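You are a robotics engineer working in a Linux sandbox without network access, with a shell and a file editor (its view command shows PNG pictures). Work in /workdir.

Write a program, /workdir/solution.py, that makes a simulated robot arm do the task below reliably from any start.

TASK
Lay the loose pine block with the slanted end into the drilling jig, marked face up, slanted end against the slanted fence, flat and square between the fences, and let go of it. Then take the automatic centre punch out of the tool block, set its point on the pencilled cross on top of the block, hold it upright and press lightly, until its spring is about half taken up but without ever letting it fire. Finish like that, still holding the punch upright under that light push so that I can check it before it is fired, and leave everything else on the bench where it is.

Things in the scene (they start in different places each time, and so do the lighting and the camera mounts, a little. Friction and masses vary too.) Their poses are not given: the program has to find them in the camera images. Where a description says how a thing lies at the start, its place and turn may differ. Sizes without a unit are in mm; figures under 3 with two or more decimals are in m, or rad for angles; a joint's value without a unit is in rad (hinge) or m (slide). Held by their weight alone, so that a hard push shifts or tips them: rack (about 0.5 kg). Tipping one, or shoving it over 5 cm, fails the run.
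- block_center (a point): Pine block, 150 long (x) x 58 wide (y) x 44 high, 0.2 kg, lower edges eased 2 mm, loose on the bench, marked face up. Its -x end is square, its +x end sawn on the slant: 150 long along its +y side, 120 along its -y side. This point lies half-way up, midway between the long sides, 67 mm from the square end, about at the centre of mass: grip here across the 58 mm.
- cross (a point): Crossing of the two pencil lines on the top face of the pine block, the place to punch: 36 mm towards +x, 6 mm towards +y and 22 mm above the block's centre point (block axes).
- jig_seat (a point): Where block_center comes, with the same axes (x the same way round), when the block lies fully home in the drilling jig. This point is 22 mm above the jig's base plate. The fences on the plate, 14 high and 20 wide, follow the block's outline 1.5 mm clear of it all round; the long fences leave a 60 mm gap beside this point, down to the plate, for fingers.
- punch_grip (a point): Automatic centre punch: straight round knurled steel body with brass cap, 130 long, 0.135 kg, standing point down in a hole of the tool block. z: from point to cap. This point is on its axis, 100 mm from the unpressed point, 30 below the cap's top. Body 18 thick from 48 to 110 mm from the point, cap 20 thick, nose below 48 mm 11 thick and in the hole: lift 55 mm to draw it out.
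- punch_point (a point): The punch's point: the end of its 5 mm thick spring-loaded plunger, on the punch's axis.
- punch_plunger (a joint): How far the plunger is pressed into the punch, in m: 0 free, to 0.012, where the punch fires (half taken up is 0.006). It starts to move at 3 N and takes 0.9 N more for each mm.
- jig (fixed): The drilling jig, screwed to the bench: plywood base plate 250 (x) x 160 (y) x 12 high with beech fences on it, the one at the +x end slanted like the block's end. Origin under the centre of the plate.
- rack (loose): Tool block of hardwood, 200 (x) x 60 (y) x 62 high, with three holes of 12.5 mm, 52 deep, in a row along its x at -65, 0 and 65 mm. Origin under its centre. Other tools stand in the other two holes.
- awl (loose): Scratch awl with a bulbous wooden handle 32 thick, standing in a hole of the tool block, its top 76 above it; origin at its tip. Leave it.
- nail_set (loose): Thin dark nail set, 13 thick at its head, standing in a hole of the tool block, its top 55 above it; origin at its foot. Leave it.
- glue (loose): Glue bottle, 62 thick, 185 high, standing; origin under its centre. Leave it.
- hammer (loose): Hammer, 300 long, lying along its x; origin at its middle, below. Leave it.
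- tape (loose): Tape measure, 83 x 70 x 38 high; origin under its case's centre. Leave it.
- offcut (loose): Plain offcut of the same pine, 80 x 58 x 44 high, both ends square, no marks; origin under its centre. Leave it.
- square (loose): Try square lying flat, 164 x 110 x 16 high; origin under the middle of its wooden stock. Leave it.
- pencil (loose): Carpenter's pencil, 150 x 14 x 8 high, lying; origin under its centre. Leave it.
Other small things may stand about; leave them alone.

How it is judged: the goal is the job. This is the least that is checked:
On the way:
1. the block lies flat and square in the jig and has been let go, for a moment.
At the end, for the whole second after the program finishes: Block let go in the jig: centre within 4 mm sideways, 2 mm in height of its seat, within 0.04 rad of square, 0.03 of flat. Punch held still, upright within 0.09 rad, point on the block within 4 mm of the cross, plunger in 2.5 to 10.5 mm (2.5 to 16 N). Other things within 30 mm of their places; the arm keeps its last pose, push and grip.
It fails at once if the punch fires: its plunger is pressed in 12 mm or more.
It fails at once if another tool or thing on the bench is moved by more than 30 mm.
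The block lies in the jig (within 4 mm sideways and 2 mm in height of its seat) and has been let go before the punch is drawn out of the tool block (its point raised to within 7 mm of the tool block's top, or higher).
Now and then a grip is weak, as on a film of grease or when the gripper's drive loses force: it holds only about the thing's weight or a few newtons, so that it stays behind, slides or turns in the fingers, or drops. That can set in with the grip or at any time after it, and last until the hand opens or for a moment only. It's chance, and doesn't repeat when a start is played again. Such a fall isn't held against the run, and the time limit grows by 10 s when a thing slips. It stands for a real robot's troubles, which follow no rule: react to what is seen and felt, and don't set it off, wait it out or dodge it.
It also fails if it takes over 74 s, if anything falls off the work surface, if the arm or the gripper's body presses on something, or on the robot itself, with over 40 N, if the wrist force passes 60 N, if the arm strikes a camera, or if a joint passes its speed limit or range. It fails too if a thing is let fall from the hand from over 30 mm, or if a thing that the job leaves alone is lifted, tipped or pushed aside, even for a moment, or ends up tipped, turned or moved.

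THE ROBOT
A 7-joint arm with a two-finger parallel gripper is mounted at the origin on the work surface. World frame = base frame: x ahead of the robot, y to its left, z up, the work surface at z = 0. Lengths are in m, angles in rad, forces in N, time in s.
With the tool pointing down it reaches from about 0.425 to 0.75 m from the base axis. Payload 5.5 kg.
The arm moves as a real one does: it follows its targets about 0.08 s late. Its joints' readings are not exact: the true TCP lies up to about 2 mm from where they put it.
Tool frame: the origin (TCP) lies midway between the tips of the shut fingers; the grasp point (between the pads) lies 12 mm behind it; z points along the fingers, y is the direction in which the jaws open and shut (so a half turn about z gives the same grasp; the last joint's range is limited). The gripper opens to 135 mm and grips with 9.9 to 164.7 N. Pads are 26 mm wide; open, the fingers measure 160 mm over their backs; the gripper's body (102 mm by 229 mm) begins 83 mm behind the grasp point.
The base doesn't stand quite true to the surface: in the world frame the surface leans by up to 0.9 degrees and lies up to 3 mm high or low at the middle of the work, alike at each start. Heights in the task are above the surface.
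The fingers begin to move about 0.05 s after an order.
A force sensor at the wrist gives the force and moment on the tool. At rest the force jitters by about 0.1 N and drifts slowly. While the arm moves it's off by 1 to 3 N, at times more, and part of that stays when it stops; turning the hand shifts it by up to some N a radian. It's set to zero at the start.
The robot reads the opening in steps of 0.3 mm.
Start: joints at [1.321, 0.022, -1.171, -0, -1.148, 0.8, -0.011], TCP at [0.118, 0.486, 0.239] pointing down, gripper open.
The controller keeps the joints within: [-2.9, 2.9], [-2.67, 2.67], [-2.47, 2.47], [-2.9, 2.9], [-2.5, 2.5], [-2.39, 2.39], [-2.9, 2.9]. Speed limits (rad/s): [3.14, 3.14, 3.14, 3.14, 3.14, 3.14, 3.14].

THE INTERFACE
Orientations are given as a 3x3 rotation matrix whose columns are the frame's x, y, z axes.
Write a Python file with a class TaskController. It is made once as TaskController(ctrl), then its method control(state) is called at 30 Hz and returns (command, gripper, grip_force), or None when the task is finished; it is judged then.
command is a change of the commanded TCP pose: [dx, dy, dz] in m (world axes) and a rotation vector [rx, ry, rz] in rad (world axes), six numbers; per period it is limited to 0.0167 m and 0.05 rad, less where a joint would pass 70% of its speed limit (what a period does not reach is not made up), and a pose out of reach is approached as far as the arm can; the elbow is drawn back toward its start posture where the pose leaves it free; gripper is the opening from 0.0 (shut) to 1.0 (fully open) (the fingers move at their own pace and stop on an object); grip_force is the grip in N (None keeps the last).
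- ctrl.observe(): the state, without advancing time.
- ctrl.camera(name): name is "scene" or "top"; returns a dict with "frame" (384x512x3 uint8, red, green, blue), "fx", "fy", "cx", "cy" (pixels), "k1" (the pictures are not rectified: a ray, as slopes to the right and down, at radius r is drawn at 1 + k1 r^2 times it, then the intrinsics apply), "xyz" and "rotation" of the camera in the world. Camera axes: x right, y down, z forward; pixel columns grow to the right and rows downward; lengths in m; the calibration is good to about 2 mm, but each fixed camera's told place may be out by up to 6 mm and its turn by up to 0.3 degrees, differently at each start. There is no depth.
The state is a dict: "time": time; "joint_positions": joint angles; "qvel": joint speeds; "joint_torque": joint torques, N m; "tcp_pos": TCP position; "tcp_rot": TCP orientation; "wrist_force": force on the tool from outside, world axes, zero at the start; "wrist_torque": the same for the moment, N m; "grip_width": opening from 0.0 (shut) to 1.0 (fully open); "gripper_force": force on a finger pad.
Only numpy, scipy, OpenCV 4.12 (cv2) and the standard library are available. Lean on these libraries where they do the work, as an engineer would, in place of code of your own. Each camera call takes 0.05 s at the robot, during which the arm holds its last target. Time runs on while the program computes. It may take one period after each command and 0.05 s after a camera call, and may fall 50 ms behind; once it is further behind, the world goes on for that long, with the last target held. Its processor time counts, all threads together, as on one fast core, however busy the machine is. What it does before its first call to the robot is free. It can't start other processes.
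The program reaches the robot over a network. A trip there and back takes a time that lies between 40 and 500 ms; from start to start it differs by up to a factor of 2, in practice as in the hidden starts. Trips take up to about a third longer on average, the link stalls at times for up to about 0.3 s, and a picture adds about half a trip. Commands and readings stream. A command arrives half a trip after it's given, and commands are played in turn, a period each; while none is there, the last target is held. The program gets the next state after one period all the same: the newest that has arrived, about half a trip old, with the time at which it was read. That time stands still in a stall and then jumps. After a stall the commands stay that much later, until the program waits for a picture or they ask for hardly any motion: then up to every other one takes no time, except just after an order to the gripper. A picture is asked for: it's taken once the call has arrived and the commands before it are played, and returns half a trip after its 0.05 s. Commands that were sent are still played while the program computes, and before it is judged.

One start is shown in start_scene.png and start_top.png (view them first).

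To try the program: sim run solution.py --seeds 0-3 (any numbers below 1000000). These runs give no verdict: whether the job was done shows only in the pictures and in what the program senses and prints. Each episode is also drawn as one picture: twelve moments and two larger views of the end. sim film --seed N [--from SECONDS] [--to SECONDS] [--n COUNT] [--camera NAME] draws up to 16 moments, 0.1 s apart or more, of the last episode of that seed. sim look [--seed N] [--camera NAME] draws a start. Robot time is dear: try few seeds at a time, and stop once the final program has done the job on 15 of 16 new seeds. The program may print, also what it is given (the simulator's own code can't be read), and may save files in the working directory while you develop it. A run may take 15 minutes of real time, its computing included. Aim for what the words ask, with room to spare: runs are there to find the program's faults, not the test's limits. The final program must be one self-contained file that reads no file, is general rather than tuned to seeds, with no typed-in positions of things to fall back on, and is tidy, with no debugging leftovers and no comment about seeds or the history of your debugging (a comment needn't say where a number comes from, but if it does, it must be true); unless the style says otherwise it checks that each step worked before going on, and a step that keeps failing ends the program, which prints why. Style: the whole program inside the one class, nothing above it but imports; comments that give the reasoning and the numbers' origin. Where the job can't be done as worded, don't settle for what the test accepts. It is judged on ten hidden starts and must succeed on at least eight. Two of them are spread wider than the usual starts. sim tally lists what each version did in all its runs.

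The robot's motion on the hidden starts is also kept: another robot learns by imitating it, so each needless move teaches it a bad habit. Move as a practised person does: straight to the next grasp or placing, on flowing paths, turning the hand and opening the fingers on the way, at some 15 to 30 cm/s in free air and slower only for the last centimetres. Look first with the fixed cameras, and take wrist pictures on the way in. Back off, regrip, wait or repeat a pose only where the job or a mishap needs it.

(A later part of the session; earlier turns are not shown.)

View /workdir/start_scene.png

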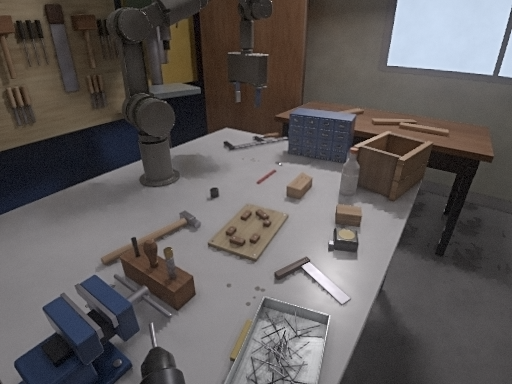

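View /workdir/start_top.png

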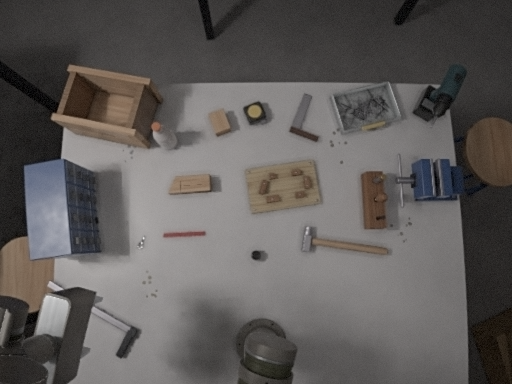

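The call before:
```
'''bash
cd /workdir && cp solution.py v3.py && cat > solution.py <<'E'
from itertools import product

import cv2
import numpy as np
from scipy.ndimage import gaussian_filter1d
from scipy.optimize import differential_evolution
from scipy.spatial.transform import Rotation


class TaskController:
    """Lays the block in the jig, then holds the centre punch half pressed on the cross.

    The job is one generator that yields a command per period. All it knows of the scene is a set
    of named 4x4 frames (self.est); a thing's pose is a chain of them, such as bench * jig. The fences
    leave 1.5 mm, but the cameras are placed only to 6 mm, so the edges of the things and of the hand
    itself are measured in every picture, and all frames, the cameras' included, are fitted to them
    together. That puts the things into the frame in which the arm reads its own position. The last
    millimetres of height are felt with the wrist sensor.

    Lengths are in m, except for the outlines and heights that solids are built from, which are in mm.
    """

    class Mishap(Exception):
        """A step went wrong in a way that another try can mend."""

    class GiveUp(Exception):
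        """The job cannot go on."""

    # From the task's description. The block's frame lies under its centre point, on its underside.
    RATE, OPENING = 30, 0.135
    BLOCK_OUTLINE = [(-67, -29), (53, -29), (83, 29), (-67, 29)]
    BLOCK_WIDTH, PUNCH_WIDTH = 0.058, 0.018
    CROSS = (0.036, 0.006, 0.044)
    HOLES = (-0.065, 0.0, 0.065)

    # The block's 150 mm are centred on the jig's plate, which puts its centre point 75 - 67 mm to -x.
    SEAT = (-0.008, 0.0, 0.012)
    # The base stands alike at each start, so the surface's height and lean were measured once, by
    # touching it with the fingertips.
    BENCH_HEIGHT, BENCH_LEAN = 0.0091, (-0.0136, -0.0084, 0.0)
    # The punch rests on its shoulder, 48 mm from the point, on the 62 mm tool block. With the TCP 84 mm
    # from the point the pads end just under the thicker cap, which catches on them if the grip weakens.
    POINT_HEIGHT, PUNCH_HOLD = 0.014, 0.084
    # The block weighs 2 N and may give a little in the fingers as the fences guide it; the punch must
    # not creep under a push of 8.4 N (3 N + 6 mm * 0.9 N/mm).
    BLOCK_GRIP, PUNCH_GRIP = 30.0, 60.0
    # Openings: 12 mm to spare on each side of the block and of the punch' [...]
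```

        # One camera will do for a block that shows well and lies flat; a block in plain view scores
        # about 0.55. Otherwise the arm has to get out from under the top camera.
        if score < 0.45 or self.level(found) > 0.002 and not self.in_seat(found):
            yield from self.step_aside(last)
            views = [self.picture("top"), self.picture("scene")]
            found, score = self.find_resting(last, views)
            if score < 0.3:
                raise self.GiveUp("the block is lost from view or has fallen on its side")
        if self.in_seat(found):
            self.block_is_home(found)
            return True
        self.declare("block", np.linalg.inv(self.est["bench"]) @ found, [0.003, 0.003, 0.0005, 0.005, 0.005, 0.02])
        others = [([self.tcp()], sum(self.hand_shape(), [])), (["bench", "jig"], self.fences)] + self.standing("block")
        for view in views:
            self.sight(view, ["bench", "block"], self.block, others, 1.5, creases=True)
        self.solve(["block"])
        return False

    def in_seat(self, T):
        off = self.difference(self.seat(), T)
        return np.hypot(*off[:2]) < 0.005 and off[2] < 0.002 and np.linalg.norm(off[3:]) < 0.06

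    def step_aside(self, place):
        """Swings the arm 0.6 rad or more away from a place, to the other half of the bench, drawn in."""
        bearing = self.bearing(place)
        aside = bearing - np.copysign(max(0.6, abs(bearing) + 0.05), bearing)
        yaw = self.heading(self.target) + aside - self.bearing(self.target)
        goal = self.pose("bench", self.frame((0.46 * np.cos(aside), 0.46 * np.sin(aside), 0.13), (0, 0, yaw)))
        yield from self.follow(self.route(goal @ self.down, cruise=0.1, leave=0.05))
        yield from self.settle()

    # ---------------------------------------------------------------------------------------- the punch

    def set_punch(self):
        self.paint("block", self.block)
        at = self.pose("bench", "rack", self.frame((self.hole, 0, self.POINT_HEIGHT + self.PUNCH_HOLD)))
        # The punch is round, so any turn of the hand that clears the other tools will do.
        grasp = min((at @ self.frame(turn=(0, 0, yaw)) @ self.down for yaw in np.arange(0, 2 * np.pi, 0.1)),
                    key=lambda T: self.effort(self.target, T, self.PUNCH_GAP))
        self.grip = self.PUNCH_GRIP
        above_block = self.level(self.target) + 0.035
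        for command in self.follow(self.route(grasp, cruise=0.08, leave=0.04, arrive=0.056)):
            if self.level(self.tcp()) > above_block:
                self.opening = self.PUNCH_GAP
            yield command
        for _ in range(4):
            try:
                yield from self.draw_punch()
                yield from self.press_punch()
                return
            except self.Mishap as what:
                print("Punch:", what)
                yield from self.restore_punch(grasp)
        raise self.GiveUp("the punch could not be held firmly in four tries")

    def cross(self):
        return self.pose("bench", "block", self.frame(self.CROSS))

    def on_cross(self, yaw, *hand_error):
        """The TCP pose at which the punch stands upright, unpressed, on the cross."""
        T = self.pose("bench", self.frame(turn=(0, 0, yaw)))
        T[:3, 3] = self.cross()[:3, 3]
        return T @ np.linalg.inv(self.pose(*hand_error, "punch"))

    def carry_punch(self, goal, leave):
        """A route on which the point travels 85 mm up, 23 mm over the tool block's top."""
        return self.route(goal, cruise=self.PUNCH_HOLD + 0.085, leave=leave, arrive=0.002,
                          load=[self.est["punch"][:3, 3]])

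    def draw_punch(self):
        """Grips the punch and carries it to 18 mm above the cross."""
        self.declare("punch", self.frame((0, 0, self.PUNCH_HOLD)) @ self.down, [0] * 6)
        yield from self.close_on(self.PUNCH_WIDTH)
        # The jaws centre the punch in one direction. The hand ends with the other one square to the
        # scene camera's line of sight, where an offset or a lean shows in full.
        ray = self.cross()[:3, 3] - self.est["scene"][:3, 3]
        self.yaw = min(np.arctan2(ray[1], ray[0]) + np.array([-0.5, 0.5]) * np.pi,
                       key=lambda yaw: self.effort(self.target, self.on_cross(yaw), self.PUNCH_WIDTH))
        route = self.carry_punch(self.raised(self.on_cross(self.yaw), 0.018), leave=0.06)
        if not (yield from self.follow(route, self.PUNCH_WIDTH)):
            raise self.Mishap("the grip is weak")

    def press_punch(self):
        """Corrects the aim by a picture, takes up half the spring, and checks place, lean and push."""
        for attempt in range(3):
            if attempt:
                print("Punch: not well set on the cross; lifting it to aim again")
                yield from self.glide(self.raised(self.target, 0.024), 0.08)
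            yield from self.settle()
            self.check_held(self.PUNCH_WIDTH)
            goal = self.on_cross(self.yaw, self.see_punch())
            self.tare()
            # At 12 mm/s the arm runs on for about 1.5 mm after the reading, so 7 N ends near 8.4 N.
            miss, lean = yield from self.push_down(goal, ((0.003, 0.012), (0.012, 0.029)), 0.016, 7)
            if self.push() < 7.3:
                miss, lean = yield from self.push_down(self.target, ((0,), (0.005,)), 0.008, 7.9)
            if self.push() < 6.5 or self.state["gripper_force"] < 0.6 * self.grip:
                raise self.punch_slides()
            # Tighter than the job's 4 mm and 0.09 rad, as the picture is good to a millimetre or so.
            if miss < 0.0025 and lean < 0.05 and self.push() < 11:
                print("Punch: held %.1f mm from the cross, leaning %.3f rad, at %.1f N (plunger in %.1f mm)"
                      % (1e3 * miss, lean, self.push(), (self.push() - 3) / 0.9))
                return
        raise self.GiveUp("the punch stays %.1f mm from the cross, leaning %.3f rad, at %.1f N"
                          % (1e3 * miss, lean, self.push()))

    def push_down(self, goal, pace, beyond, limit):
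        """Presses to a force, then measures the point's distance from the cross and the punch's lean."""
        touched, _ = yield from self.lower(goal, pace, beyond, limit, self.PUNCH_WIDTH)
        if not touched:
            raise self.punch_slides()
        yield from self.hold(6)
        error = self.see_punch()
        point = np.linalg.inv(self.cross()) @ self.pose(self.tcp(), error, "punch")
        return np.hypot(*point[:2, 3]), np.hypot(*point[:2, 2])

    def punch_slides(self):
        """Notes how far the punch, standing on the block, has gone up through the fingers."""
        sunk = self.level(self.cross()) - self.level(self.pose(self.tcp(), "punch"))
        self.est["punch"] = self.est["punch"] @ self.frame((0, 0, max(0, sunk - 0.002)))
        return self.Mishap("it slides in the fingers under the push")

    def restore_punch(self, grasp):
        """Stands the punch in its hole, the one place where the hand can open for a fresh grip."""
        if self.holding(self.PUNCH_WIDTH):
            goal = grasp
            if np.linalg.norm(self.difference(grasp, self.target)[:2]) > 0.006:
                goal = grasp @ self.frame((0, 0, self.PUNCH_HOLD)) @ self.down @ np.linalg.inv(self.est["punch"])
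                yield from self.follow(self.carry_punch(self.raised(goal, 0.058), leave=0.02))
                yield from self.hold(8)
                self.tare()
            # 6 N is 3 mm of plunger: far from firing if the point should miss the hole.
            yield from self.lower(goal, ((0.003, 0.012), (0.012, 0.028)), 0.012, 6, give=True)
            if self.level(self.tcp()) > self.level(goal) + 0.02:
                raise self.GiveUp("the punch will not go back into its hole for a fresh grip")
        elif np.linalg.norm(self.difference(grasp, self.firm_pose)[:2]) > 0.004:
            raise self.GiveUp("the punch has fallen out of the hand")
        yield from self.let_go(self.PUNCH_GAP)
        yield from self.glide(grasp, 0.08)

    # ------------------------------------------------------------------------------------------ readings

    def tcp(self):
        T = np.eye(4)
        T[:3, :3], T[:3, 3] = self.state["tcp_rot"], self.state["tcp_pos"]
        return T

    def width(self):
        return self.state["grip_width"] * self.OPENING

    def tare(self):
        self.rest = np.r_[self.state["wrist_force"], self.state["wrist_torque"]]

    def load(self):
        return np.r_[self.state["wrist_force"], self.state["wrist_torque"]] - self.rest

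    def push(self):
        return self.load()[:3] @ self.est["bench"][:3, 2]

    def holding(self, thickness):
        """Whether the opening fits the thing; remembers the last pose at which it did."""
        held = abs(self.width() - thickness) < 0.005
        if held:
            self.firm_pose = self.tcp()
        return held

    def check_held(self, thickness):
        if not self.holding(thickness):
            raise self.Mishap("it is not between the fingers")

    # ------------------------------------------------------------------------------------------ planning

    def raised(self, T, height):
        return self.frame(height * self.est["bench"][:3, 2]) @ T

    def level(self, T):
        return self.apply(np.linalg.inv(self.est["bench"]), T[:3, 3])[2]

    @staticmethod
    def bearing(T):
        return np.arctan2(T[1, 3], T[0, 3])

    @staticmethod
    def heading(T):
        return np.arctan2(T[1, 1], T[0, 1]) + np.pi / 2

    def wrist(self, T):
        """The last joint's angle for a hand that points down."""
        return (self.bearing(T) - self.heading(T)) % (2 * np.pi) - np.pi

    def sweep(self, start, goal):
        """The hand's turn about the vertical, the way round that keeps the last joint in its range."""
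        return self.bearing(goal) - self.bearing(start) - self.wrist(goal) + self.wrist(start)

    @staticmethod
    def hand_points(opening):
        """Points on the underside of the solids of hand_shape: fingertips, carriages, body, housing."""
        half = opening / 2
        return np.array([(x, s * (half + y), 0) for x, y, s in product((-0.013, 0.013), (0, 0.013), (-1, 1))]
                        + [(x, s * (half + y), -0.095) for x, y, s in product((-0.028, 0, 0.028), (0.02, 0.042), (-1, 1))]
                        + list(product(np.linspace(-0.034, 0.034, 5), np.linspace(-0.114, 0.114, 13), [-0.112]))
                        + list(product((-0.05, -0.068), (-0.013, 0.013), [-0.095])))

    def relief_at(self, relief, xy):
        cells = np.round((xy - self.grid[0, 0]) / self.CELL).astype(int)
        return relief[cells[..., 0].clip(0, len(relief) - 1), cells[..., 1].clip(0, relief.shape[1] - 1)]

    def overlap(self, T, opening):
        """How much the hand at T reaches into the keep-out map; each point counts up to 10 mm."""
        points = self.apply(np.linalg.inv(self.est["bench"]) @ T, self.hand_points(opening))
        return (self.relief_at(self.keep_out, points[:, :2]) + 0.004 - points[:, 2]).clip(0, 0.01).sum()

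    def effort(self, start, goal, opening):
        """A pose's cost in radians of turning. Obstacles and the last joint's end (2.9) outweigh any turn."""
        return (abs(self.sweep(start, goal)) + 400 * self.overlap(goal, opening)
                + 300 * max(0, abs(self.wrist(goal)) - 2.7))

    def stroke(self, seconds, blend=10):
        """Progress from 0 to 1, a value a period: steady speed with soft ramps of `blend` periods."""
        speed = np.convolve(np.ones(max(1, int(np.ceil(seconds * self.RATE)))), np.hanning(blend + 2)[1:-1])
        return np.cumsum(speed) / speed.sum()

    def route(self, goal, cruise, leave=0.0, arrive=0.0, load=np.zeros((0, 3))):
        """TCP poses, one a period, from the present target to the goal.

        The TCP travels at least `cruise` high; it rises straight for `leave` and comes down straight for
        `arrive`. `load` are points of what it carries. A bow towards the base is taken where that
        saves climbing over something.
        """
        back = np.linalg.inv(self.est["bench"])
        points = np.vstack([self.hand_points(self.opening or self.width()), load])
        routes = [self.route_via(back @ self.target, back @ goal, inward, cruise, leave, arrive, points)
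                  for inward in (0, 0.04, 0.08)]
        best = np.argmin([len(route) + 100 * route[:, 2, 3].max() + 2 * k for k, route in enumerate(routes)])
        return self.est["bench"] @ routes[best]

    def route_via(self, start, goal, inward, cruise, leave, arrive, points):
        """Three strokes, up, across and down, overlapped in time as far as the obstacles allow."""
        (a, z0), (b, z1) = ((T[:2, 3], T[2, 3]) for T in (start, goal))
        # Pointing down, the tool cannot come closer to the base than 0.425 m: long moves bow around it.
        middle, reach = (a + b) / 2, np.hypot(*(a + b) / 2)
        bow = middle * (max(reach - inward, min(0.44, np.hypot(*a), np.hypot(*b))) / reach - 1)
        yaw = self.sweep(start, goal)
        tilt = self.difference(np.eye(4), self.frame(turn=(0, 0, -yaw)) @ goal @ np.linalg.inv(start))[3:]

        def poses(u, z):
            T = np.tile(np.eye(4), (len(u), 1, 1))
            turn = Rotation.from_rotvec(np.outer(u, (0, 0, yaw))) * Rotation.from_rotvec(np.outer(u, tilt))
            T[:, :3, :3] = turn.as_matrix() @ start[:3, :3]
            T[:, :2, 3], T[:, 2, 3] = a + np.outer(u, b - a) + np.outer(4 * u * (1 - u), bow), z
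            return T

        # The floor is the least TCP height along the way: 10 mm over obstacles, and a funnel at each end.
        length = np.hypot(np.hypot(*(b - a)), 2.3 * np.hypot(*bow))
        u = self.stroke(max(length / self.SPEED, np.hypot(yaw, np.linalg.norm(tilt)) / self.TURN), 12)
        gone, left = np.array([u, 1 - u]) * (length + 0.1 * abs(yaw))
        swept = self.apply(poses(u, 0), points)
        floor = np.maximum((self.relief_at(self.keep_out, swept[..., :2]) - swept[..., 2]).max(1) + 0.01,
                           np.minimum(cruise, np.minimum(z0 + leave + 0.8 * gone, z1 + arrive + 0.8 * left)))
        floor[np.minimum(gone, left) < 0.001] = -1
        peak = max(z0, z1, floor.max())
        up = np.r_[z0, z0 + (peak - z0) * self.stroke((peak - z0) / self.CLIMB)]
        down = np.r_[0, (peak - z1) * self.stroke((peak - z1) / self.CLIMB)]

        def height(steps, sink):
            return up.take(steps + 1, mode="clip") - down.take(steps + 1 - sink, mode="clip")

        # The earliest periods at which the strokes across and down can begin and stay above the floor.
        steps = np.arange(len(u))
        wait = next(k for k in range(len(up)) if (up.take(steps + 1 + k, mode="clip") > floor - 1e-6).all())
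        sink = next(k for k in range(max(0, wait + len(u) - len(down)), wait + len(u) + 1)
                    if (height(steps + wait, k) > floor - 1e-6).all())
        steps = np.arange(max(len(up) - 1, wait + len(u), sink + len(down) - 1))
        return poses(np.r_[0, u].take(steps + 1 - wait, mode="clip"), height(steps, sink))

    # -------------------------------------------------------------------------------------------- motion

    def send(self, T):
        """The command that takes the commanded pose to T."""
        turn = Rotation.from_matrix(T[:3, :3] @ self.target[:3, :3].T).as_rotvec()
        self.step, self.target = np.r_[T[:3, 3] - self.target[:3, 3], turn], T
        return self.step

    def hold(self, periods):
        for _ in range(periods):
            yield self.send(self.target)

    def brake(self):
        step = self.step
        for share in (0.75, 0.5, 0.3, 0.15, 0.05):
            T = self.frame(turn=share * step[3:]) @ self.target
            T[:3, 3] = self.target[:3, 3] + share * step[:3]
            yield self.send(T)

    def settle(self):
        """Lets the arm catch up with its target, so that a picture and the readings show the same pose."""
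        for _ in range(15):
            if np.linalg.norm(self.tcp()[:3, 3] - self.target[:3, 3]) < 0.004:
                break
            yield self.send(self.target)

    def glide(self, goal, speed):
        """A short straight move."""
        start, move = self.target, self.difference(self.target, goal)
        for s in self.stroke(max(np.linalg.norm(move[:3]) / speed, np.linalg.norm(move[3:]) / 0.8), 6):
            yield self.send(start @ self.frame(s * move[:3], s * move[3:]))

    def follow(self, route, thickness=None):
        """Plays a route, watching the grip on a thing of the given thickness.

        Losing the thing is a mishap. If the finger force sags while the thing is still over the place
        it came from, the hand stops and False is returned. Later on, it is safer to carry on.
        """
        firm_at = self.state["time"]
        for T in route:
            if thickness:
                if self.state["gripper_force"] > 0.6 * self.grip:
                    firm_at = self.state["time"]
                in_place = np.linalg.norm(self.difference(route[0], T)[:2]) < 0.004
                lifting = in_place and self.level(T) > self.level(self.target)
                if not self.holding(thickness) or lifting and self.state["time"] > firm_at + 0.08:
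                    yield from self.brake()
                    self.check_held(thickness)
                    return False
            yield self.send(T)
        return True

    def close_on(self, thickness):
        self.opening, self.firm_pose = 0.0, self.tcp()
        for _ in range(45):
            yield self.send(self.target)
            spare = self.width() - thickness
            if spare < -0.005 or spare < 0.005 and self.state["gripper_force"] > 3:
                break
        self.tare()
        self.check_held(thickness)

    def let_go(self, opening):
        """Waits only until the pads are seen to come away; they open fully as the hand moves on."""
        enough, self.opening = min(self.width() + 0.002, opening - 0.002), opening
        for _ in range(45):
            if self.width() > enough:
                return
            yield self.send(self.target)
        raise self.GiveUp("the fingers do not open")

    def lower(self, goal, pace, beyond, limit, thickness=None, give=False):
        """Goes straight down until the push reaches `limit`, at most to `beyond` below the goal.

        `pace` lists heights above the goal and the speeds there. With `give` the hand yields to sideways
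        forces, and 3 N will do once it is down at the goal. Returns whether it stopped on the force, and
        how far it went while meeting resistance.
        """
        up = self.est["bench"][:3, 2]
        height = self.level(self.target) - self.level(goal)
        start = self.difference(self.raised(goal, height), self.target)
        speed, trim, shift, resisted, above = 0.0, np.zeros(3), np.zeros(3), 0.0, height
        for period in range(10 * self.RATE):
            if thickness:
                self.check_held(thickness)
            off, load, push = self.tcp()[:3, 3] - goal[:3, 3] - shift, self.load(), self.push()
            was, above = above, off @ up
            # The sensor is trusted only at a slow pace, where its zero is also kept up to date.
            if speed < 0.03:
                if push > (3 if give and above < 0.003 else limit):
                    return True, resisted
                if push > 2.5:
                    resisted += was - above
                if np.linalg.norm(load[:3]) < 1.2:
                    self.rest += 0.1 * load
                # Sideways force beyond the sensor's error and friction comes from a guiding edge.
                sideways = load[:3] - push * up
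                excess = np.linalg.norm(sideways) - 1.5 - 0.3 * abs(push)
                if give and excess > 0:
                    shift = (shift + min(1e-4 * excess, 3e-4) * sideways / np.linalg.norm(sideways)).clip(-0.004, 0.004)
            if above < -beyond + 0.001:
                break
            # The arm was measured at about 15 N/mm in contact, and its readings trail the commands by about
            # 0.2 s. The target never leads them by much more than that, so a stalled link cannot run it deep.
            speed = min(speed + 0.02, np.interp(height, *pace) * (0.5 if give and push > 3 else 1))
            height = min(height, max(height - speed / self.RATE, above - 0.0018 - 0.2 * speed))
            # The aim is blended in over six periods; after that, a trim takes out what joint friction leaves.
            if period > 6:
                trim += 0.3 * (np.clip(-0.7 * (off - above * up), -0.0015, 0.0015) - trim)
            left = max(0, 1 - (period + 1) / 6) * start
            yield self.send(self.frame(trim + shift) @ self.raised(goal, height) @ self.frame(left[:3], left[3:]))
        return False, resisted

    # --------------------------------------------------------------------------------- the first look

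    def survey(self):
        """Finds the jig, the tool block, the block, the punch and the obstacles before the arm moves."""
        self.target = self.tcp()
        self.declare("bench", self.frame((0, 0, self.BENCH_HEIGHT), self.BENCH_LEAN), [0, 0, 0.0003, 0.0005, 0.0005, 0])
        top, scene = self.picture("top"), self.picture("scene")
        # Largest first, as a smaller outline also fits on part of a larger thing. True fits score 0.8 or more.
        for name, outline, height, turn, taken in (
                ("jig", self.box(250, 160), 0.012, np.pi, ()),
                ("rack", self.box(200, 60), 0.062, np.pi, [("jig", 0.1)]),
                ("block", self.BLOCK_OUTLINE, 0.044, 2 * np.pi, [("jig", 0.1), ("rack", 0.06)])):
            score, T = self.search(top, outline, height, turn, taken)
            if score < 0.62:
                raise self.GiveUp("cannot find the %s" % name)
            self.declare(name, T, [0.02, 0.02, 0, 0, 0, 0.2])

        def fit(view, reach, free=None):
            for name, solids in dict(jig=self.plate, rack=self.rack, block=self.block).items():
                others = self.standing(name) + [(["bench", "rack"], self.tools)]
                self.sight(view, ["bench", name], solids, others, reach, creases=reach < 2, wood=True)
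            self.solve(free, reach / 4)

        # Coarse to fine: the things to the top camera, the scene camera to the things, then all together.
        fit(top, 4, ["jig", "rack", "block"])
        fit(top, 2, ["jig", "rack", "block"])
        fit(scene, 6, ["scene"])
        fit(scene, 3)
        self.orient_jig(top, scene)
        fit(scene, 1.5)
        fit(top, 1.5)
        self.see_hand(scene, [], (4, 2, 1.5))
        self.hole = self.find_punch(top, scene)
        self.map_obstacles(top, scene)
        # With the block blanked out, these pictures later tell its edges from those of the standing things.
        for view in top, scene:
            view["image"][self.silhouettes(view, [(["bench", "block"], self.block)], 4)] = view["white"], 0
            self.background[view["camera"]] = view["image"]

    def standing(self, *but):
        """The known things that can hide an edge, as pairs of chain and solids."""
        things = dict(jig=self.plate, rack=self.rack + self.tools, block=self.block)
        return [(["bench", name], solids) for name, solids in things.items() if name not in but]

    def search(self, view, outline, height, turn, taken):
        """The score and pose of the best match of an outline: wood inside it, none in a ring around it."""
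        grid = self.grid[40:230, 35:-35]
        wood = np.clip(view["hue"] / 0.14 - 0.3, 0, 1)
        # A cell belongs to a thing's footprint if it looks like wood both at its foot and at its top.
        footprint = np.min([self.sample(wood, self.project(view["camera"], self.apply(
            self.est["bench"], np.dstack([grid, np.full(grid.shape[:2], z)])))) for z in (0, height)], 0)
        # The arm's reach, with some 10 cm to spare each way.
        allowed = abs(np.linalg.norm(grid, axis=2) - 0.57) < 0.26
        for name, radius in taken:
            allowed &= np.linalg.norm(grid - self.est[name][:2, 3], axis=2) > radius
        outline = np.asarray(outline) / 1e3 / self.CELL
        half = int(np.linalg.norm(outline, axis=1).max()) + 6
        best = (-1, None)
        for yaw in np.arange(0, turn, np.radians(7.5)):
            inside = np.zeros((2 * half + 1,) * 2, np.uint8)
            corners = outline @ self.frame(turn=(0, 0, yaw))[:2, :2].T
            cv2.fillConvexPoly(inside, np.int32(np.round(16 * (corners[:, ::-1] + half))), 1, shift=4)
            ring = cv2.dilate(inside, cv2.getStructuringElement(cv2.MORPH_ELLIPSE, (11, 11))) - inside
            score = cv2.filter2D(footprint, -1, np.float32(inside / inside.sum() - ring / ring.sum())) * allowed
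            at = np.unravel_index(score.argmax(), score.shape)
            if score[at] > best[0]:
                best = score[at], self.frame((*grid[at], 0), (0, 0, yaw))
        return best

    def orient_jig(self, *views):
        """The plate looks the same after a half turn; the fences tell which end is the slanted one."""
        ways = np.array([self.est["jig"], self.est["jig"] @ self.frame(turn=(0, 0, np.pi))])
        scores = sum(self.likeness(self.edge_maps(view), self.fences, self.est["bench"] @ ways) for view in views)
        self.sightings = {key: m for key, m in self.sightings.items() if "jig" not in key}
        self.declare("jig", ways[scores.argmax()], self.prior["jig"][1])

    def find_punch(self, top, scene):
        """The hole with yellow brass where the cap would be (124 to 144 mm up) and grey steel below it."""
        def colour(view, x, heights):
            points = self.apply(self.pose("bench", "rack"), [(x, 0, z) for z in heights])
            return self.sample(view["rgb"], self.project(view["camera"], points)[None])[0].mean(0) / view["white"]

        def score(x):
            brass = sum(colour(view, x, (0.128, 0.135, 0.142)) @ (-0.5, 1, -0.5) for view in (top, scene))
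            return brass + 0.3 * colour(scene, x, (0.08, 0.09, 0.1)) @ (-0.6, 0, 1)

        return max(self.HOLES, key=score)

    def map_obstacles(self, *views):
        """A height map of what stands tall enough to meet the gripper's body, 112 mm above the TCP.

        A column counts as filled as far up as both cameras see the same kind of colour in it: blue (the
        vise and the cabinet, from above the vise's low base) or wood (the box).
        """
        def seen(view, image, cells, z):
            points = self.apply(self.est["bench"], np.c_[self.grid[tuple(cells.T)], np.full(len(cells), z)])
            column, row = self.project(view["camera"], points).round().astype(int).T
            return image[row.clip(0, len(image) - 1), column.clip(0, image.shape[1] - 1)]

        self.relief = np.zeros(self.grid.shape[:2], np.float32)
        everywhere = np.argwhere(np.linalg.norm(self.grid, axis=2) < 0.95)
        for sign, foot, gap in ((-1, 0.085, 9), (1, 0.012, 3)):
            masks = [cv2.morphologyEx(np.uint8(sign * view["hue"] > 0.13), cv2.MORPH_CLOSE, np.ones((gap, gap)))
                     for view in views]
            cells = everywhere
            for z in np.arange(foot, 0.24, 0.008):
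                for view, mask in zip(views, masks):
                    cells = cells[seen(view, mask, cells, z) > 0]
                if z > 0.11:
                    self.relief[tuple(cells.T)] = z + 0.008
        for name, solids in (("jig", self.plate), ("rack", self.rack), ("block", self.block)):
            self.relief[cv2.dilate(self.footprint(name, solids[0]), np.ones((9, 9))) > 0] = 0
        # The glue bottle (62 thick, 185 high) is as pale as the bench, but its nozzle is orange.
        orange = np.min([seen(view, view["rgb"] @ (1, -1, 0) / view["white"], everywhere, 0.178) for view in views], 0)
        if orange.max() > 0.2:
            nozzle = self.grid[tuple(everywhere[orange.argmax()])]
            self.relief[np.linalg.norm(self.grid - nozzle, axis=2) < 0.036] = 0.185
        self.paint("jig", self.plate + self.fences)
        self.paint("rack", self.rack + [tool for x, tool in zip(self.HOLES, self.tools) if x != self.hole])
        # The punch is in the keep-out map only until the next painting, which comes when it is to be taken.
        without_punch = self.relief
        self.paint("rack", self.tools)
        self.relief = without_punch

    def footprint(self, name, solid):
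        corners = (self.apply(self.est[name], solid["starts"])[:, :2] - self.grid[0, 0]) / self.CELL
        hull = cv2.convexHull(np.int32(np.round(16 * corners[:, ::-1])))
        return cv2.fillConvexPoly(np.zeros(self.relief.shape, np.uint8), hull, 1, shift=4)

    def paint(self, name, solids):
        """Adds a thing to the height map, and renews the keep-out map: the same, 12 mm wider all round."""
        for solid in solids:
            top = self.apply(self.est[name], solid["starts"])[:, 2].max()
            self.relief = np.maximum(self.relief, np.float32(top) * self.footprint(name, solid))
        self.keep_out = cv2.dilate(self.relief, cv2.getStructuringElement(cv2.MORPH_ELLIPSE, (7, 7)))

    # ----------------------------------------------------------------------------------- looks on the way
    # These use the scene camera, because the arm hides its work from the top one.

    def see_hand(self, view, others, reaches=(2.5, 1.5), holding=None):
        """Fits the hand's outline. Returns its chain, and the hand as a thing that hides others.

        The chain is the read TCP pose and a small error frame of this picture's own; what the errors of
        all pictures have in common goes into the cameras and so into the things.
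        """
        self.looks += 1
        hand = [self.tcp(), "hand %d" % self.looks]
        self.declare(hand[1], np.eye(4), [0.0006] * 3 + [0.002] * 3)
        plain, rest = self.hand_shape()
        others = others + [(hand, rest)] + ([(hand + [holding[0]], holding[1])] if holding else [])
        for reach in reaches:
            self.sight(view, hand, plain, others, reach)
            self.solve(scale=reach / 4)
        return hand, [(hand, plain + rest)]

    def see_block_gripped(self, slide):
        """Measures the block in the fingers while it still lies on the bench."""
        view = self.picture("scene")
        hand, fingers = self.see_hand(view, self.standing())
        # Closing the jaws moves it only sideways: its place lengthwise and its ends' heights are as before.
        points = np.array([(0, 0, 0), (-0.06, 0, 0), (0.06, 0, 0)])
        axes = self.pose("bench", "block")[:3, :3].T[[0, 2, 2]]
        self.ties = [(hand + ["held"], ["bench", "block", slide], points, axes, 0.0006)]
        self.solve()
        for reach in (2, 1.5):
            self.sight(view, hand + ["held"], self.block, fingers + self.standing("block"), reach, creases=True)
            self.solve()

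    def see_block_carried(self):
        """Measures the hand and the block above the jig. Returns the name of the hand's error frame."""
        view = self.picture("scene")
        hand, fingers = self.see_hand(view, self.standing("block"), holding=("held", self.block))
        moved = self.find_slip(view, hand, "held", self.block, np.arange(-0.006, 0.007, 0.003),
                               np.arange(0, 0.026, 0.0025), np.arange(-0.4, 0.41, 0.04))
        if moved is None:
            self.declare("slip", np.eye(4), [0.0005, 0, 0.002, 0, 0.01, 0])
        else:
            print("Block: it has moved in the fingers; allowing for that")
            self.declare("slip", np.linalg.inv(self.est["held"]) @ moved, [0.003, 0, 0.003, 0, 0.04, 0])
        for reach in (1.5, 1.2):
            self.sight(view, hand + ["held", "slip"], self.block, fingers + self.standing("block"), reach, creases=True)
            self.solve(scale=reach / 4)
        return hand[1]

    def see_punch(self):
        """Measures the hand, the punch in it and the block below. Returns the hand's error frame's name."""
        view = self.picture("scene")
        hand, fingers = self.see_hand(view, self.standing())
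        moved = self.find_slip(view, hand, "punch", self.punch, np.arange(-0.006, 0.007, 0.002), [0],
                               np.arange(-0.3, 0.31, 0.02))
        self.declare("punch", self.est["punch"] if moved is None else moved, [0.003, 0, 0, 0, 0.02, 0])
        # Its visible parts are only a few pixels long, so their edges are sampled closely.
        for reach in (2, 1.2):
            self.sight(view, hand + ["punch"], self.punch, fingers, reach, spacing=1.5)
            self.solve(["punch"], 0.6)
        others = fingers + [(hand + ["punch"], self.punch), (["bench", "jig"], self.fences)] + self.standing("block")
        self.sight(view, ["bench", "block"], self.block, others, 1.2, creases=True)
        self.solve()
        return hand[1]

    def find_slip(self, view, hand, name, solids, slides, drops, turns):
        """Tries the moves that a thing can make between flat pads, which are beyond an edge fit's reach.

        Returns its new pose in the hand, or None unless that fits 15 % better than the old one; by chance
        alone the best of the moves gains up to about 4 %.
        """
        moves = np.array([(0, 0, 0), *product(slides, drops, turns)])
        T, pads = np.tile(np.eye(4), (len(moves), 1, 1)), np.array([0, 0, -0.012])
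        T[:, :3, :3] = Rotation.from_euler("y", moves[:, 2]).as_matrix()
        T[:, :3, 3] = np.insert(moves[:, :2], 1, 0, axis=1) + pads - T[:, :3, :3] @ pads
        side = np.sign(self.apply(np.linalg.inv(self.tcp()), self.est["scene"][:3, 3])[1])
        in_front = [solid for solid in sum(self.hand_shape(), []) if solid["centre"][1] * side > -0.02]
        poses = T @ self.est[name]
        scores = self.likeness(self.edge_maps(view, True, [(hand, in_front)]), solids, self.pose(*hand) @ poses)
        return poses[scores.argmax()] if scores.max() > 1.15 * scores[0] else None

    def find_resting(self, last, views):
        """The pose and score of the loose block, within 60 mm and 0.6 rad of the pose `last`.

        Only its place and turn are searched for. Its height and tilt are those at which it would come to
        rest there on the height map, say with one end on a fence.
        """
        maps = [self.edge_maps(view, True, [([self.tcp()], sum(self.hand_shape(), []))]) for view in views]

        def resting(places, steps):
            T = np.tile(np.eye(4), (len(places), 1, 1))
            T[:, :2, 3], T[:, :3, :3] = places[:, :2], Rotation.from_euler("z", places[:, 2]).as_matrix()
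            ground = self.relief_at(self.relief, self.apply(T, self.underside)[..., :2]).clip(max=0.062)
            # Of all slopes, the one that lets its centre lie lowest; a small bias prefers flat ones.
            slopes = np.array(list(product(np.linspace(-0.3, 0.3, steps), np.linspace(-0.5, 0.5, steps))))
            rises = np.float32(slopes @ self.underside[:, :2].T)
            lifts = np.array([(ground - rise).max(1) for rise in rises]) + 0.002 * abs(slopes).sum(1)[:, None]
            tilts = Rotation.from_euler("yx", np.arctan(slopes[lifts.argmin(0)]) * (-1, 1))
            T[:, 2, 3], T[:, :3, :3] = lifts.min(0), T[:, :3, :3] @ tilts.as_matrix()
            return self.est["bench"] @ T

        def misfit(places, steps=17):
            T = resting(places.T, steps)
            return -np.mean([self.likeness(m, self.block, T) for m in maps], 0)

        last = np.linalg.inv(self.est["bench"]) @ last
        centre, span = np.r_[last[:2, 3], np.arctan2(last[1, 0], last[0, 0])], np.array([0.06, 0.06, 0.6])
        guesses = centre + span * np.mgrid[-1:1:19j, -1:1:19j, -1:1:13j].reshape(3, -1).T
        best = guesses[np.argsort(misfit(guesses.T, 7))[:40]]
        fit = differential_evolution(misfit, np.c_[centre - 1.2 * span, centre + 1.2 * span], init=best, maxiter=12,
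                                     tol=0, rng=0, polish=False, vectorized=True, updating="deferred")
        return resting(fit.x[None], 33)[0], -fit.fun

    # -------------------------------------------------------------------------------------------- vision

    def picture(self, camera):
        """A picture as brightness and warmth (red minus blue, with the bench taken as neutral)."""
        shot = self.ctrl.camera(camera)
        self.state = self.ctrl.observe()
        # All commands have been played by now. If the arm could not follow them, go on from where it is.
        behind = self.difference(self.target, self.tcp())
        if np.linalg.norm(behind[:3]) > 0.012 or np.linalg.norm(behind[3:]) > 0.06:
            self.target = self.tcp()
        if camera not in self.est:
            told = np.eye(4)
            told[:3, :3], told[:3, 3] = shot["rotation"], shot["xyz"]
            # Spreads of about half the largest errors that are stated: 6 mm and 0.3 degrees.
            self.declare(camera, told, [0.003] * 6)
            self.lens[camera] = (shot["fx"], shot["fy"]), (shot["cx"], shot["cy"]), shot["k1"]
        rgb = shot["frame"].astype(np.float32)
        luma, warmth = cv2.cvtColor(rgb, cv2.COLOR_RGB2GRAY), rgb[..., 0] - rgb[..., 2]
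        bench = self.project(camera, np.mgrid[0.25:0.75:0.02, -0.45:0.45:0.02, 0:1].reshape(3, -1).T)[None]
        warmth -= np.median(self.sample(warmth / (luma + 1), bench)) * luma
        return dict(camera=camera, rgb=rgb, white=np.median(self.sample(luma, bench)), image=np.dstack([luma, warmth]),
                    hue=warmth / (cv2.GaussianBlur(luma, None, 1.2) + 5))

    @staticmethod
    def sample(image, pixels, how=cv2.INTER_LINEAR):
        return cv2.remap(image, pixels.astype(np.float32), None, how, borderMode=cv2.BORDER_REPLICATE)

    def project(self, camera, points):
        """Pixels of points. The distortion is capped, so that it cannot fold far-off points into the picture."""
        T, (focal, centre, k1) = self.est[camera], self.lens[camera]
        ray = (np.asarray(points) - T[:3, 3]) @ T[:3, :3]
        x, y = ray[..., 0] / ray[..., 2], ray[..., 1] / ray[..., 2]
        stretch = 1 + k1 * np.minimum(x * x + y * y, 2)
        return np.stack([x * stretch * focal[0] + centre[0], y * stretch * focal[1] + centre[1]], -1)

    def across(self, camera, points, normals):
        """The points' places in the picture along their edge normals, and the gradients of these in space."""
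        d = (self.project(camera, points[:, None] + 1e-5 * np.eye(4, 3, -1)) * normals[:, None]).sum(2)
        return d[:, 0], (d[:, 1:] - d[:, :1]) / 1e-5

    def silhouettes(self, view, things, margin):
        mask = np.zeros(view["image"].shape[:2], np.uint8)
        for chain, solids in things:
            for solid in solids:
                corners = self.project(view["camera"], self.apply(self.pose(*chain), solid["starts"]))
                cv2.fillConvexPoly(mask, cv2.convexHull(np.int32(corners.round())), 1)
        return cv2.dilate(mask, np.ones((2 * margin + 1,) * 2)) > 0

    def edge_maps(self, view, only_new=False, in_front=()):
        """Gradient tensors for `likeness`. With `only_new`, edges of the first pictures do not count."""
        images = [view["image"]]
        if only_new:
            before = self.background[view["camera"]]
            images.append(images[0] - before * np.median(images[0][::4, ::4, 0] / (before[::4, ::4, 0] + 1)))
        maps = []
        for image in images:
            gx, gy = (cv2.Scharr(image * np.float32((1, 1.5)), -1, dx, 1 - dx, scale=1 / 32) for dx in (1, 0))
            maps.append(np.dstack([p[..., 0] + p[..., 1] for p in (gy * gy, -2 * gx * gy, gx * gx)]))
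        return view["camera"], maps, np.float32(~self.silhouettes(view, in_front, 1))

    def likeness(self, edge_maps, solids, poses):
        """For each of many poses, from 0 to 1: how much of the solids' edges has contrast across it."""
        camera, maps, open_view = edge_maps
        eyes = np.einsum("nji,nj->ni", poses[:, :3, :3], self.est[camera][:3, 3] - poses[:, :3, 3])
        # Ten pixels of blank edge are added, so that a pose which is all but hidden cannot score well.
        total, weight = 0, 10
        for solid in solids:
            shown = (eyes @ solid["normals"].T > solid["offsets"])[:, solid["faces"]].sum(2)
            # Round solids show only their outline.
            shown = shown == 1 if len(solid["normals"]) > 6 else shown > 0
            used = shown.any(0)
            starts, ends = (np.float32(self.project(camera, self.apply(poses, solid[k][used])))
                            for k in ("starts", "ends"))
            run = ends - starts
            length = np.hypot(run[..., 0], run[..., 1]) + 1e-6
            x, y = run[..., 0] / length, run[..., 1] / length
            for t in np.linspace(0.08, 0.92, 7):
                found = [self.sample(m, starts + t * run) for m in maps]
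                energy = np.min([f[..., 0] * x * x + f[..., 1] * x * y + f[..., 2] * y * y for f in found], 0)
                strength = np.sqrt(energy.clip(0))
                share = shown[:, used] * length * self.sample(open_view, starts + t * run) / 7
                total += (share * strength / (strength + 8)).sum(1)
                weight += share.sum(1)
        return total / weight

    def hidden(self, camera, points, things):
        """Whether the ray from each point to the camera passes through one of the things."""
        covered = np.zeros(len(points), bool)
        for chain, solids in things:
            back = np.linalg.inv(self.pose(*chain))
            local, eye = self.apply(back, points), self.apply(back, self.est[camera][:3, 3])
            for solid in solids:
                a, b = (p @ solid["normals"].T - solid["offsets"] + 2e-4 for p in (local, eye))
                t = a / (a - b + 1e-12)
                covered |= np.where(a > b, t, 0).max(1).clip(0) < np.where(a <= b, t, 1).min(1).clip(max=1)
        return covered

    def edges(self, camera, chain, solids, others, creases, spacing):
        """Points on the visible edges, their outward normals in the picture, weights, and which are creases.

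        The points of one edge share its errors, so together they weigh no more than two.
        """
        T, eye = self.pose(*chain), self.est[camera]
        rows = [np.zeros((0, 7))]
        for solid in solids:
            facing = solid["normals"] @ self.apply(np.linalg.inv(T), eye[:3, 3]) > solid["offsets"]
            shown = facing[solid["faces"]].sum(1)
            starts, ends, centre = (self.project(camera, self.apply(T, solid[k])) for k in ("starts", "ends", "centre"))
            for e in np.flatnonzero((shown == 1) | (shown == 2) & creases):
                run = ends[e] - starts[e]
                length = np.hypot(*run)
                n = int(length / spacing - 0.5)
                if n > 0:
                    normal = np.array([run[1], -run[0]]) / length
                    normal *= np.copysign(1, normal @ (starts[e] - centre))
                    t = 0.5 + (np.arange(n) - (n - 1) / 2) * spacing / length
                    points = solid["starts"][e] + t[:, None] * (solid["ends"][e] - solid["starts"][e])
                    rows.append(np.c_[points, np.tile([*normal, min(1, 2 / n), shown[e] - 1], (n, 1))])
        rows = np.vstack(rows)
        points = self.apply(T, rows[:, :3])
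        # Points within two pixels of another thing's cover are left out too: its edge would be taken.
        pixel = np.linalg.norm(points - eye[:3, 3], axis=1)[:, None] / self.lens[camera][0][0]
        aside = np.vstack([points + k * pixel * (rows[:, 3:5] @ eye[:3, :2].T) for k in (-2, 0, 2)])
        covered = self.hidden(camera, aside, others).reshape(3, -1).any(0)
        rows = rows[~covered & ~self.hidden(camera, points, [(chain, solids)])]
        return rows[:, :3], rows[:, 3:5], rows[:, 5], rows[:, 6] > 0

    def contrast(self, view, pixels, normals, reach, wood):
        """Edge strength along each normal, in quarter pixels, up to `reach` pixels each way.

        Wood on the bench is outlined by its fall in warmth alone, which its shadow does not share. The
        pictures' colour is more blurred than their brightness, hence the wider filter for it.
        """
        t = np.arange(-reach - 4, reach + 4.1, 0.25)
        line = pixels[:, None] + t[:, None] * normals[:, None]
        along = (normals[:, ::-1] * (1, -1))[:, None]
        profile = np.mean([self.sample(view["image"], line + k * along, cv2.INTER_CUBIC)
                           for k in (-1.5, -0.5, 0.5, 1.5)], 0)
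        light, warm = (4 * gaussian_filter1d(profile[..., c], s, order=1)[:, 16:-16] for c, s in ((0, 2), (1, 6)))
        return t[16:-16], np.where(wood[:, None], -3 * warm.clip(max=0), np.hypot(light, 2 * warm))

    def sight(self, view, chain, solids, others, reach, creases=False, wood=False, spacing=4):
        """Measures where a thing's edges lie near their expected places, and files that for `solve`."""
        camera = view["camera"]
        points, normals, weight, crease = self.edges(camera, chain, solids, others, creases, spacing)
        key = (camera, *(link for link in chain if isinstance(link, str)))
        self.sightings.pop(key, None)
        if len(points) < 3:
            return
        T = self.pose(*chain)
        world = self.apply(T, points)
        across, gradient = self.across(camera, world, normals)
        t, g = self.contrast(view, self.project(camera, world), normals, reach, wood & ~crease)
        # The strongest peak, favouring near ones, refined by a parabola; a faint one is noise.
        peaks = (g[:, 1:-1] >= g[:, :-2]) & (g[:, 1:-1] > g[:, 2:])
        merit = peaks * g[:, 1:-1] * np.exp(-0.5 * (t[1:-1] / reach) ** 2)
        best = merit.argmax(1) + 1
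        a, b, c = (g[np.arange(len(g)), best + k] for k in (-1, 0, 1))
        offset = t[best] + np.clip((a - c) / (2 * (a - 2 * b + c) - 1e-9), -0.5, 0.5) / 4
        ok = merit.max(1) > 5
        if wood:
            # A crease needs a side face wide enough to be seen, and the foot of such a face is dim.
            wide = abs(gradient @ T[:3, 2]) * 2 * solids[0]["centre"][2] > 2.5
            ok &= ~crease | wide
            weight = weight * np.where((points[:, 2] < 1e-3) & wide, 0.3, 1)
        # An edge is taken to be good to 0.2 pixels.
        self.sightings[key] = dict(camera=camera, chain=chain, points=points[ok], normals=normals[ok], rim=~crease[ok],
                                   found=(across + offset)[ok], weight=weight[ok] / 0.2 ** 2, swell=0.0)

    # ----------------------------------------------------------------------------------------- estimator

    def declare(self, name, T, spread):
        """Starts a frame at T, trusted to `spread` (shifts, then turns, in its own axes; 0 fixes one).

        If the name is in use, the thing has moved. Its old frame lives on under another name with all
        that was measured of it, since that still tells where the cameras are.
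        """
        if name in self.est:
            old = "%s, earlier %d" % (name, len(self.est))
            self.est[old], self.prior[old] = self.est[name], self.prior[name]

            def renamed(links):
                return [old if isinstance(link, str) and link == name else link for link in links]

            self.sightings = {tuple(renamed(key)): dict(m, chain=renamed(m["chain"]))
                              for key, m in self.sightings.items()}
            self.ties = [(renamed(one), renamed(other), *rest) for one, other, *rest in self.ties]
        self.est[name], self.prior[name] = T.copy(), (T.copy(), np.maximum(spread, 1e-6))

    def pose(self, *chain):
        """The product of a chain, whose links are names of frames or fixed matrices."""
        T = np.eye(4)
        for link in chain:
            T = T @ (self.est[link] if isinstance(link, str) else link)
        return T

    def solve(self, free=None, scale=0.4):
        """Fits the frames (all, or those in `free`) to their priors, the sightings and the ties.

        Three Gauss-Newton steps with exact Jacobians are quick enough to run while the arm waits. An edge
        more than `scale` pixels off counts ever less. Blur makes an outline look a little too large or
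        small all round, so each sighting has a swell (about 0.3 pixels) that is eliminated on the way.
        """
        free = free or list(self.est)
        slot = {name: slice(6 * i, 6 * i + 6) for i, name in enumerate(free)}

        def jacobian(chain, points, gradient):
            J, F = np.zeros((len(points), 6 * len(free))), np.eye(4)
            for link in chain:
                F = F @ self.pose(link)
                if isinstance(link, str) and link in slot:
                    J[:, slot[link]] = np.c_[gradient @ F[:3, :3], np.cross(points - F[:3, 3], gradient) @ F[:3, :3]]
            return J

        for _ in range(3):
            weight = np.concatenate([self.prior[name][1] for name in free]) ** -2
            H = np.diag(weight)
            g = -weight * np.concatenate([self.difference(self.prior[name][0], self.est[name]) for name in free])
            for m in self.sightings.values():
                points = self.apply(self.pose(*m["chain"]), m["points"])
                across, gradient = self.across(m["camera"], points, m["normals"])
                miss = m["found"] - across
                J = jacobian(m["chain"], points, gradient) - jacobian([m["camera"]], points, gradient)
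                w = m["weight"] / (1 + ((miss - m["swell"] * m["rim"]) / scale) ** 2)
                rim = w * m["rim"]
                total, common = rim.sum() + 0.3 ** -2, J.T @ rim
                m["swell"] = rim @ miss / total
                H += J.T @ (J * w[:, None]) - np.outer(common, common) / total
                g += J.T @ (w * miss) - common * m["swell"]
            # A tie says that two chains put the same points at the same place along given directions.
            for one, other, points, directions, spread in self.ties:
                a, b = self.apply(self.pose(*one), points), self.apply(self.pose(*other), points)
                J = (jacobian(one, a, directions) - jacobian(other, b, directions)) / spread
                H += J.T @ J
                g += J.T @ ((b - a) * directions).sum(1) / spread
            step = np.linalg.solve(H, g)
            for name in free:
                self.est[name] = self.est[name] @ self.frame(*step[slot[name]].reshape(2, 3))

    # ------------------------------------------------------------------------------------------ geometry

    @staticmethod
    def frame(at=(0, 0, 0), turn=(0, 0, 0)):
        T = np.eye(4)
        T[:3, :3], T[:3, 3] = cv2.Rodrigues(np.array(turn, float))[0], at
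        return T

    @staticmethod
    def apply(T, points):
        """Points moved by one pose, or by each of a stack of poses."""
        shift = T[:, None, :3, 3] if T.ndim == 3 else T[:3, 3]
        return np.asarray(points) @ np.swapaxes(T[..., :3, :3], -1, -2) + shift

    @staticmethod
    def difference(A, B):
        """B as seen from A: shift and rotation vector."""
        D = np.linalg.inv(A) @ B
        return np.r_[D[:3, 3], Rotation.from_matrix(D[:3, :3]).as_rotvec()]

    @staticmethod
    def box(length, width, x=0, y=0):
        return np.array([(-1, -1), (1, -1), (1, 1), (-1, 1)]) * (length, width) / 2 + (x, y)

    @staticmethod
    def disc(diameter, x=0):
        a = np.arange(16) * np.pi / 8
        return np.c_[np.cos(a), np.sin(a)] * diameter / 2 + (x, 0)

    @staticmethod
    def prism(outline, bottom, top):
        """A convex solid from an anticlockwise outline in mm: its planes, its edges and their two faces."""
        outline = np.asarray(outline) / 1e3
        n = len(outline)
        i, j = np.arange(n), (np.arange(n) + 1) % n
        low, high = (np.c_[outline, np.full(n, z / 1e3)] for z in (bottom, top))
        sides = np.cross(low[j] - low, (0, 0, 1))
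        normals = np.vstack([sides / np.linalg.norm(sides, axis=1)[:, None], (0, 0, 1), (0, 0, -1)])
        return dict(normals=normals, offsets=(normals * np.vstack([low, high[0], low[0]])).sum(1),
                    starts=np.vstack([high, low, low[j]]), ends=np.vstack([high[j], low[j], high[j]]),
                    faces=np.c_[np.tile(i, 3), np.r_[np.full(n, n), np.full(n, n + 1), j]],
                    centre=(low + high).mean(0) / 2)

    def hand_shape(self):
        """The hand's solids in the tool frame: those with plain outlines, and those that only hide things.

        The sizes were fitted to pictures of the hand; the height of the body was set so that seats aimed
        at by sight agree with seats found by feeling for the fences.
        """
        half = 1e3 * self.width() / 2
        rounded = [corner + 12 * np.array([np.cos(a), np.sin(a)]) for k, corner in enumerate(self.box(43, 203))
                   for a in np.pi * (1 + k / 2) + np.linspace(0, np.pi / 2, 4)]
        body = self.prism(rounded, -233.5, -111.5)
        fingers = [self.prism(self.box(25, 11.6, 0, s * (half + 7)), -95, 0.5) for s in (-1, 1)]
        carriages = [self.prism(self.box(56, 42, 0, s * (half + 21)), -111.5, -95) for s in (-1, 1)]
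        housing, cable = self.prism(self.box(36, 30, -51), -150, -95), self.prism(self.box(8, 8, -38, 18), -240, -125)
        return [body] + fingers, carriages + [housing, cable, self.prism(self.disc(60), -400, -233.5)]
E
python3 - <<'E'
import numpy as np,cv2
R=cv2.Rodrigues(np.array((-0.0136,-0.0084,0.)))[0]
print(np.array((0.55,0,0.0045))+R@(-0.55,0,0), R@(1,0,0),R@(0,1,0))
E
awk 'length>120{print FILENAME": "FNR": "length}' solution.py
```

```text
[ 1.94035868e-05 -3.14153311e-05 -1.19803252e-04] [9.99964721e-01 5.71187837e-05 8.39964228e-03] [ 5.71187837e-05  9.99907522e-01 -1.35994208e-02]
solution.py: 423: 122
```

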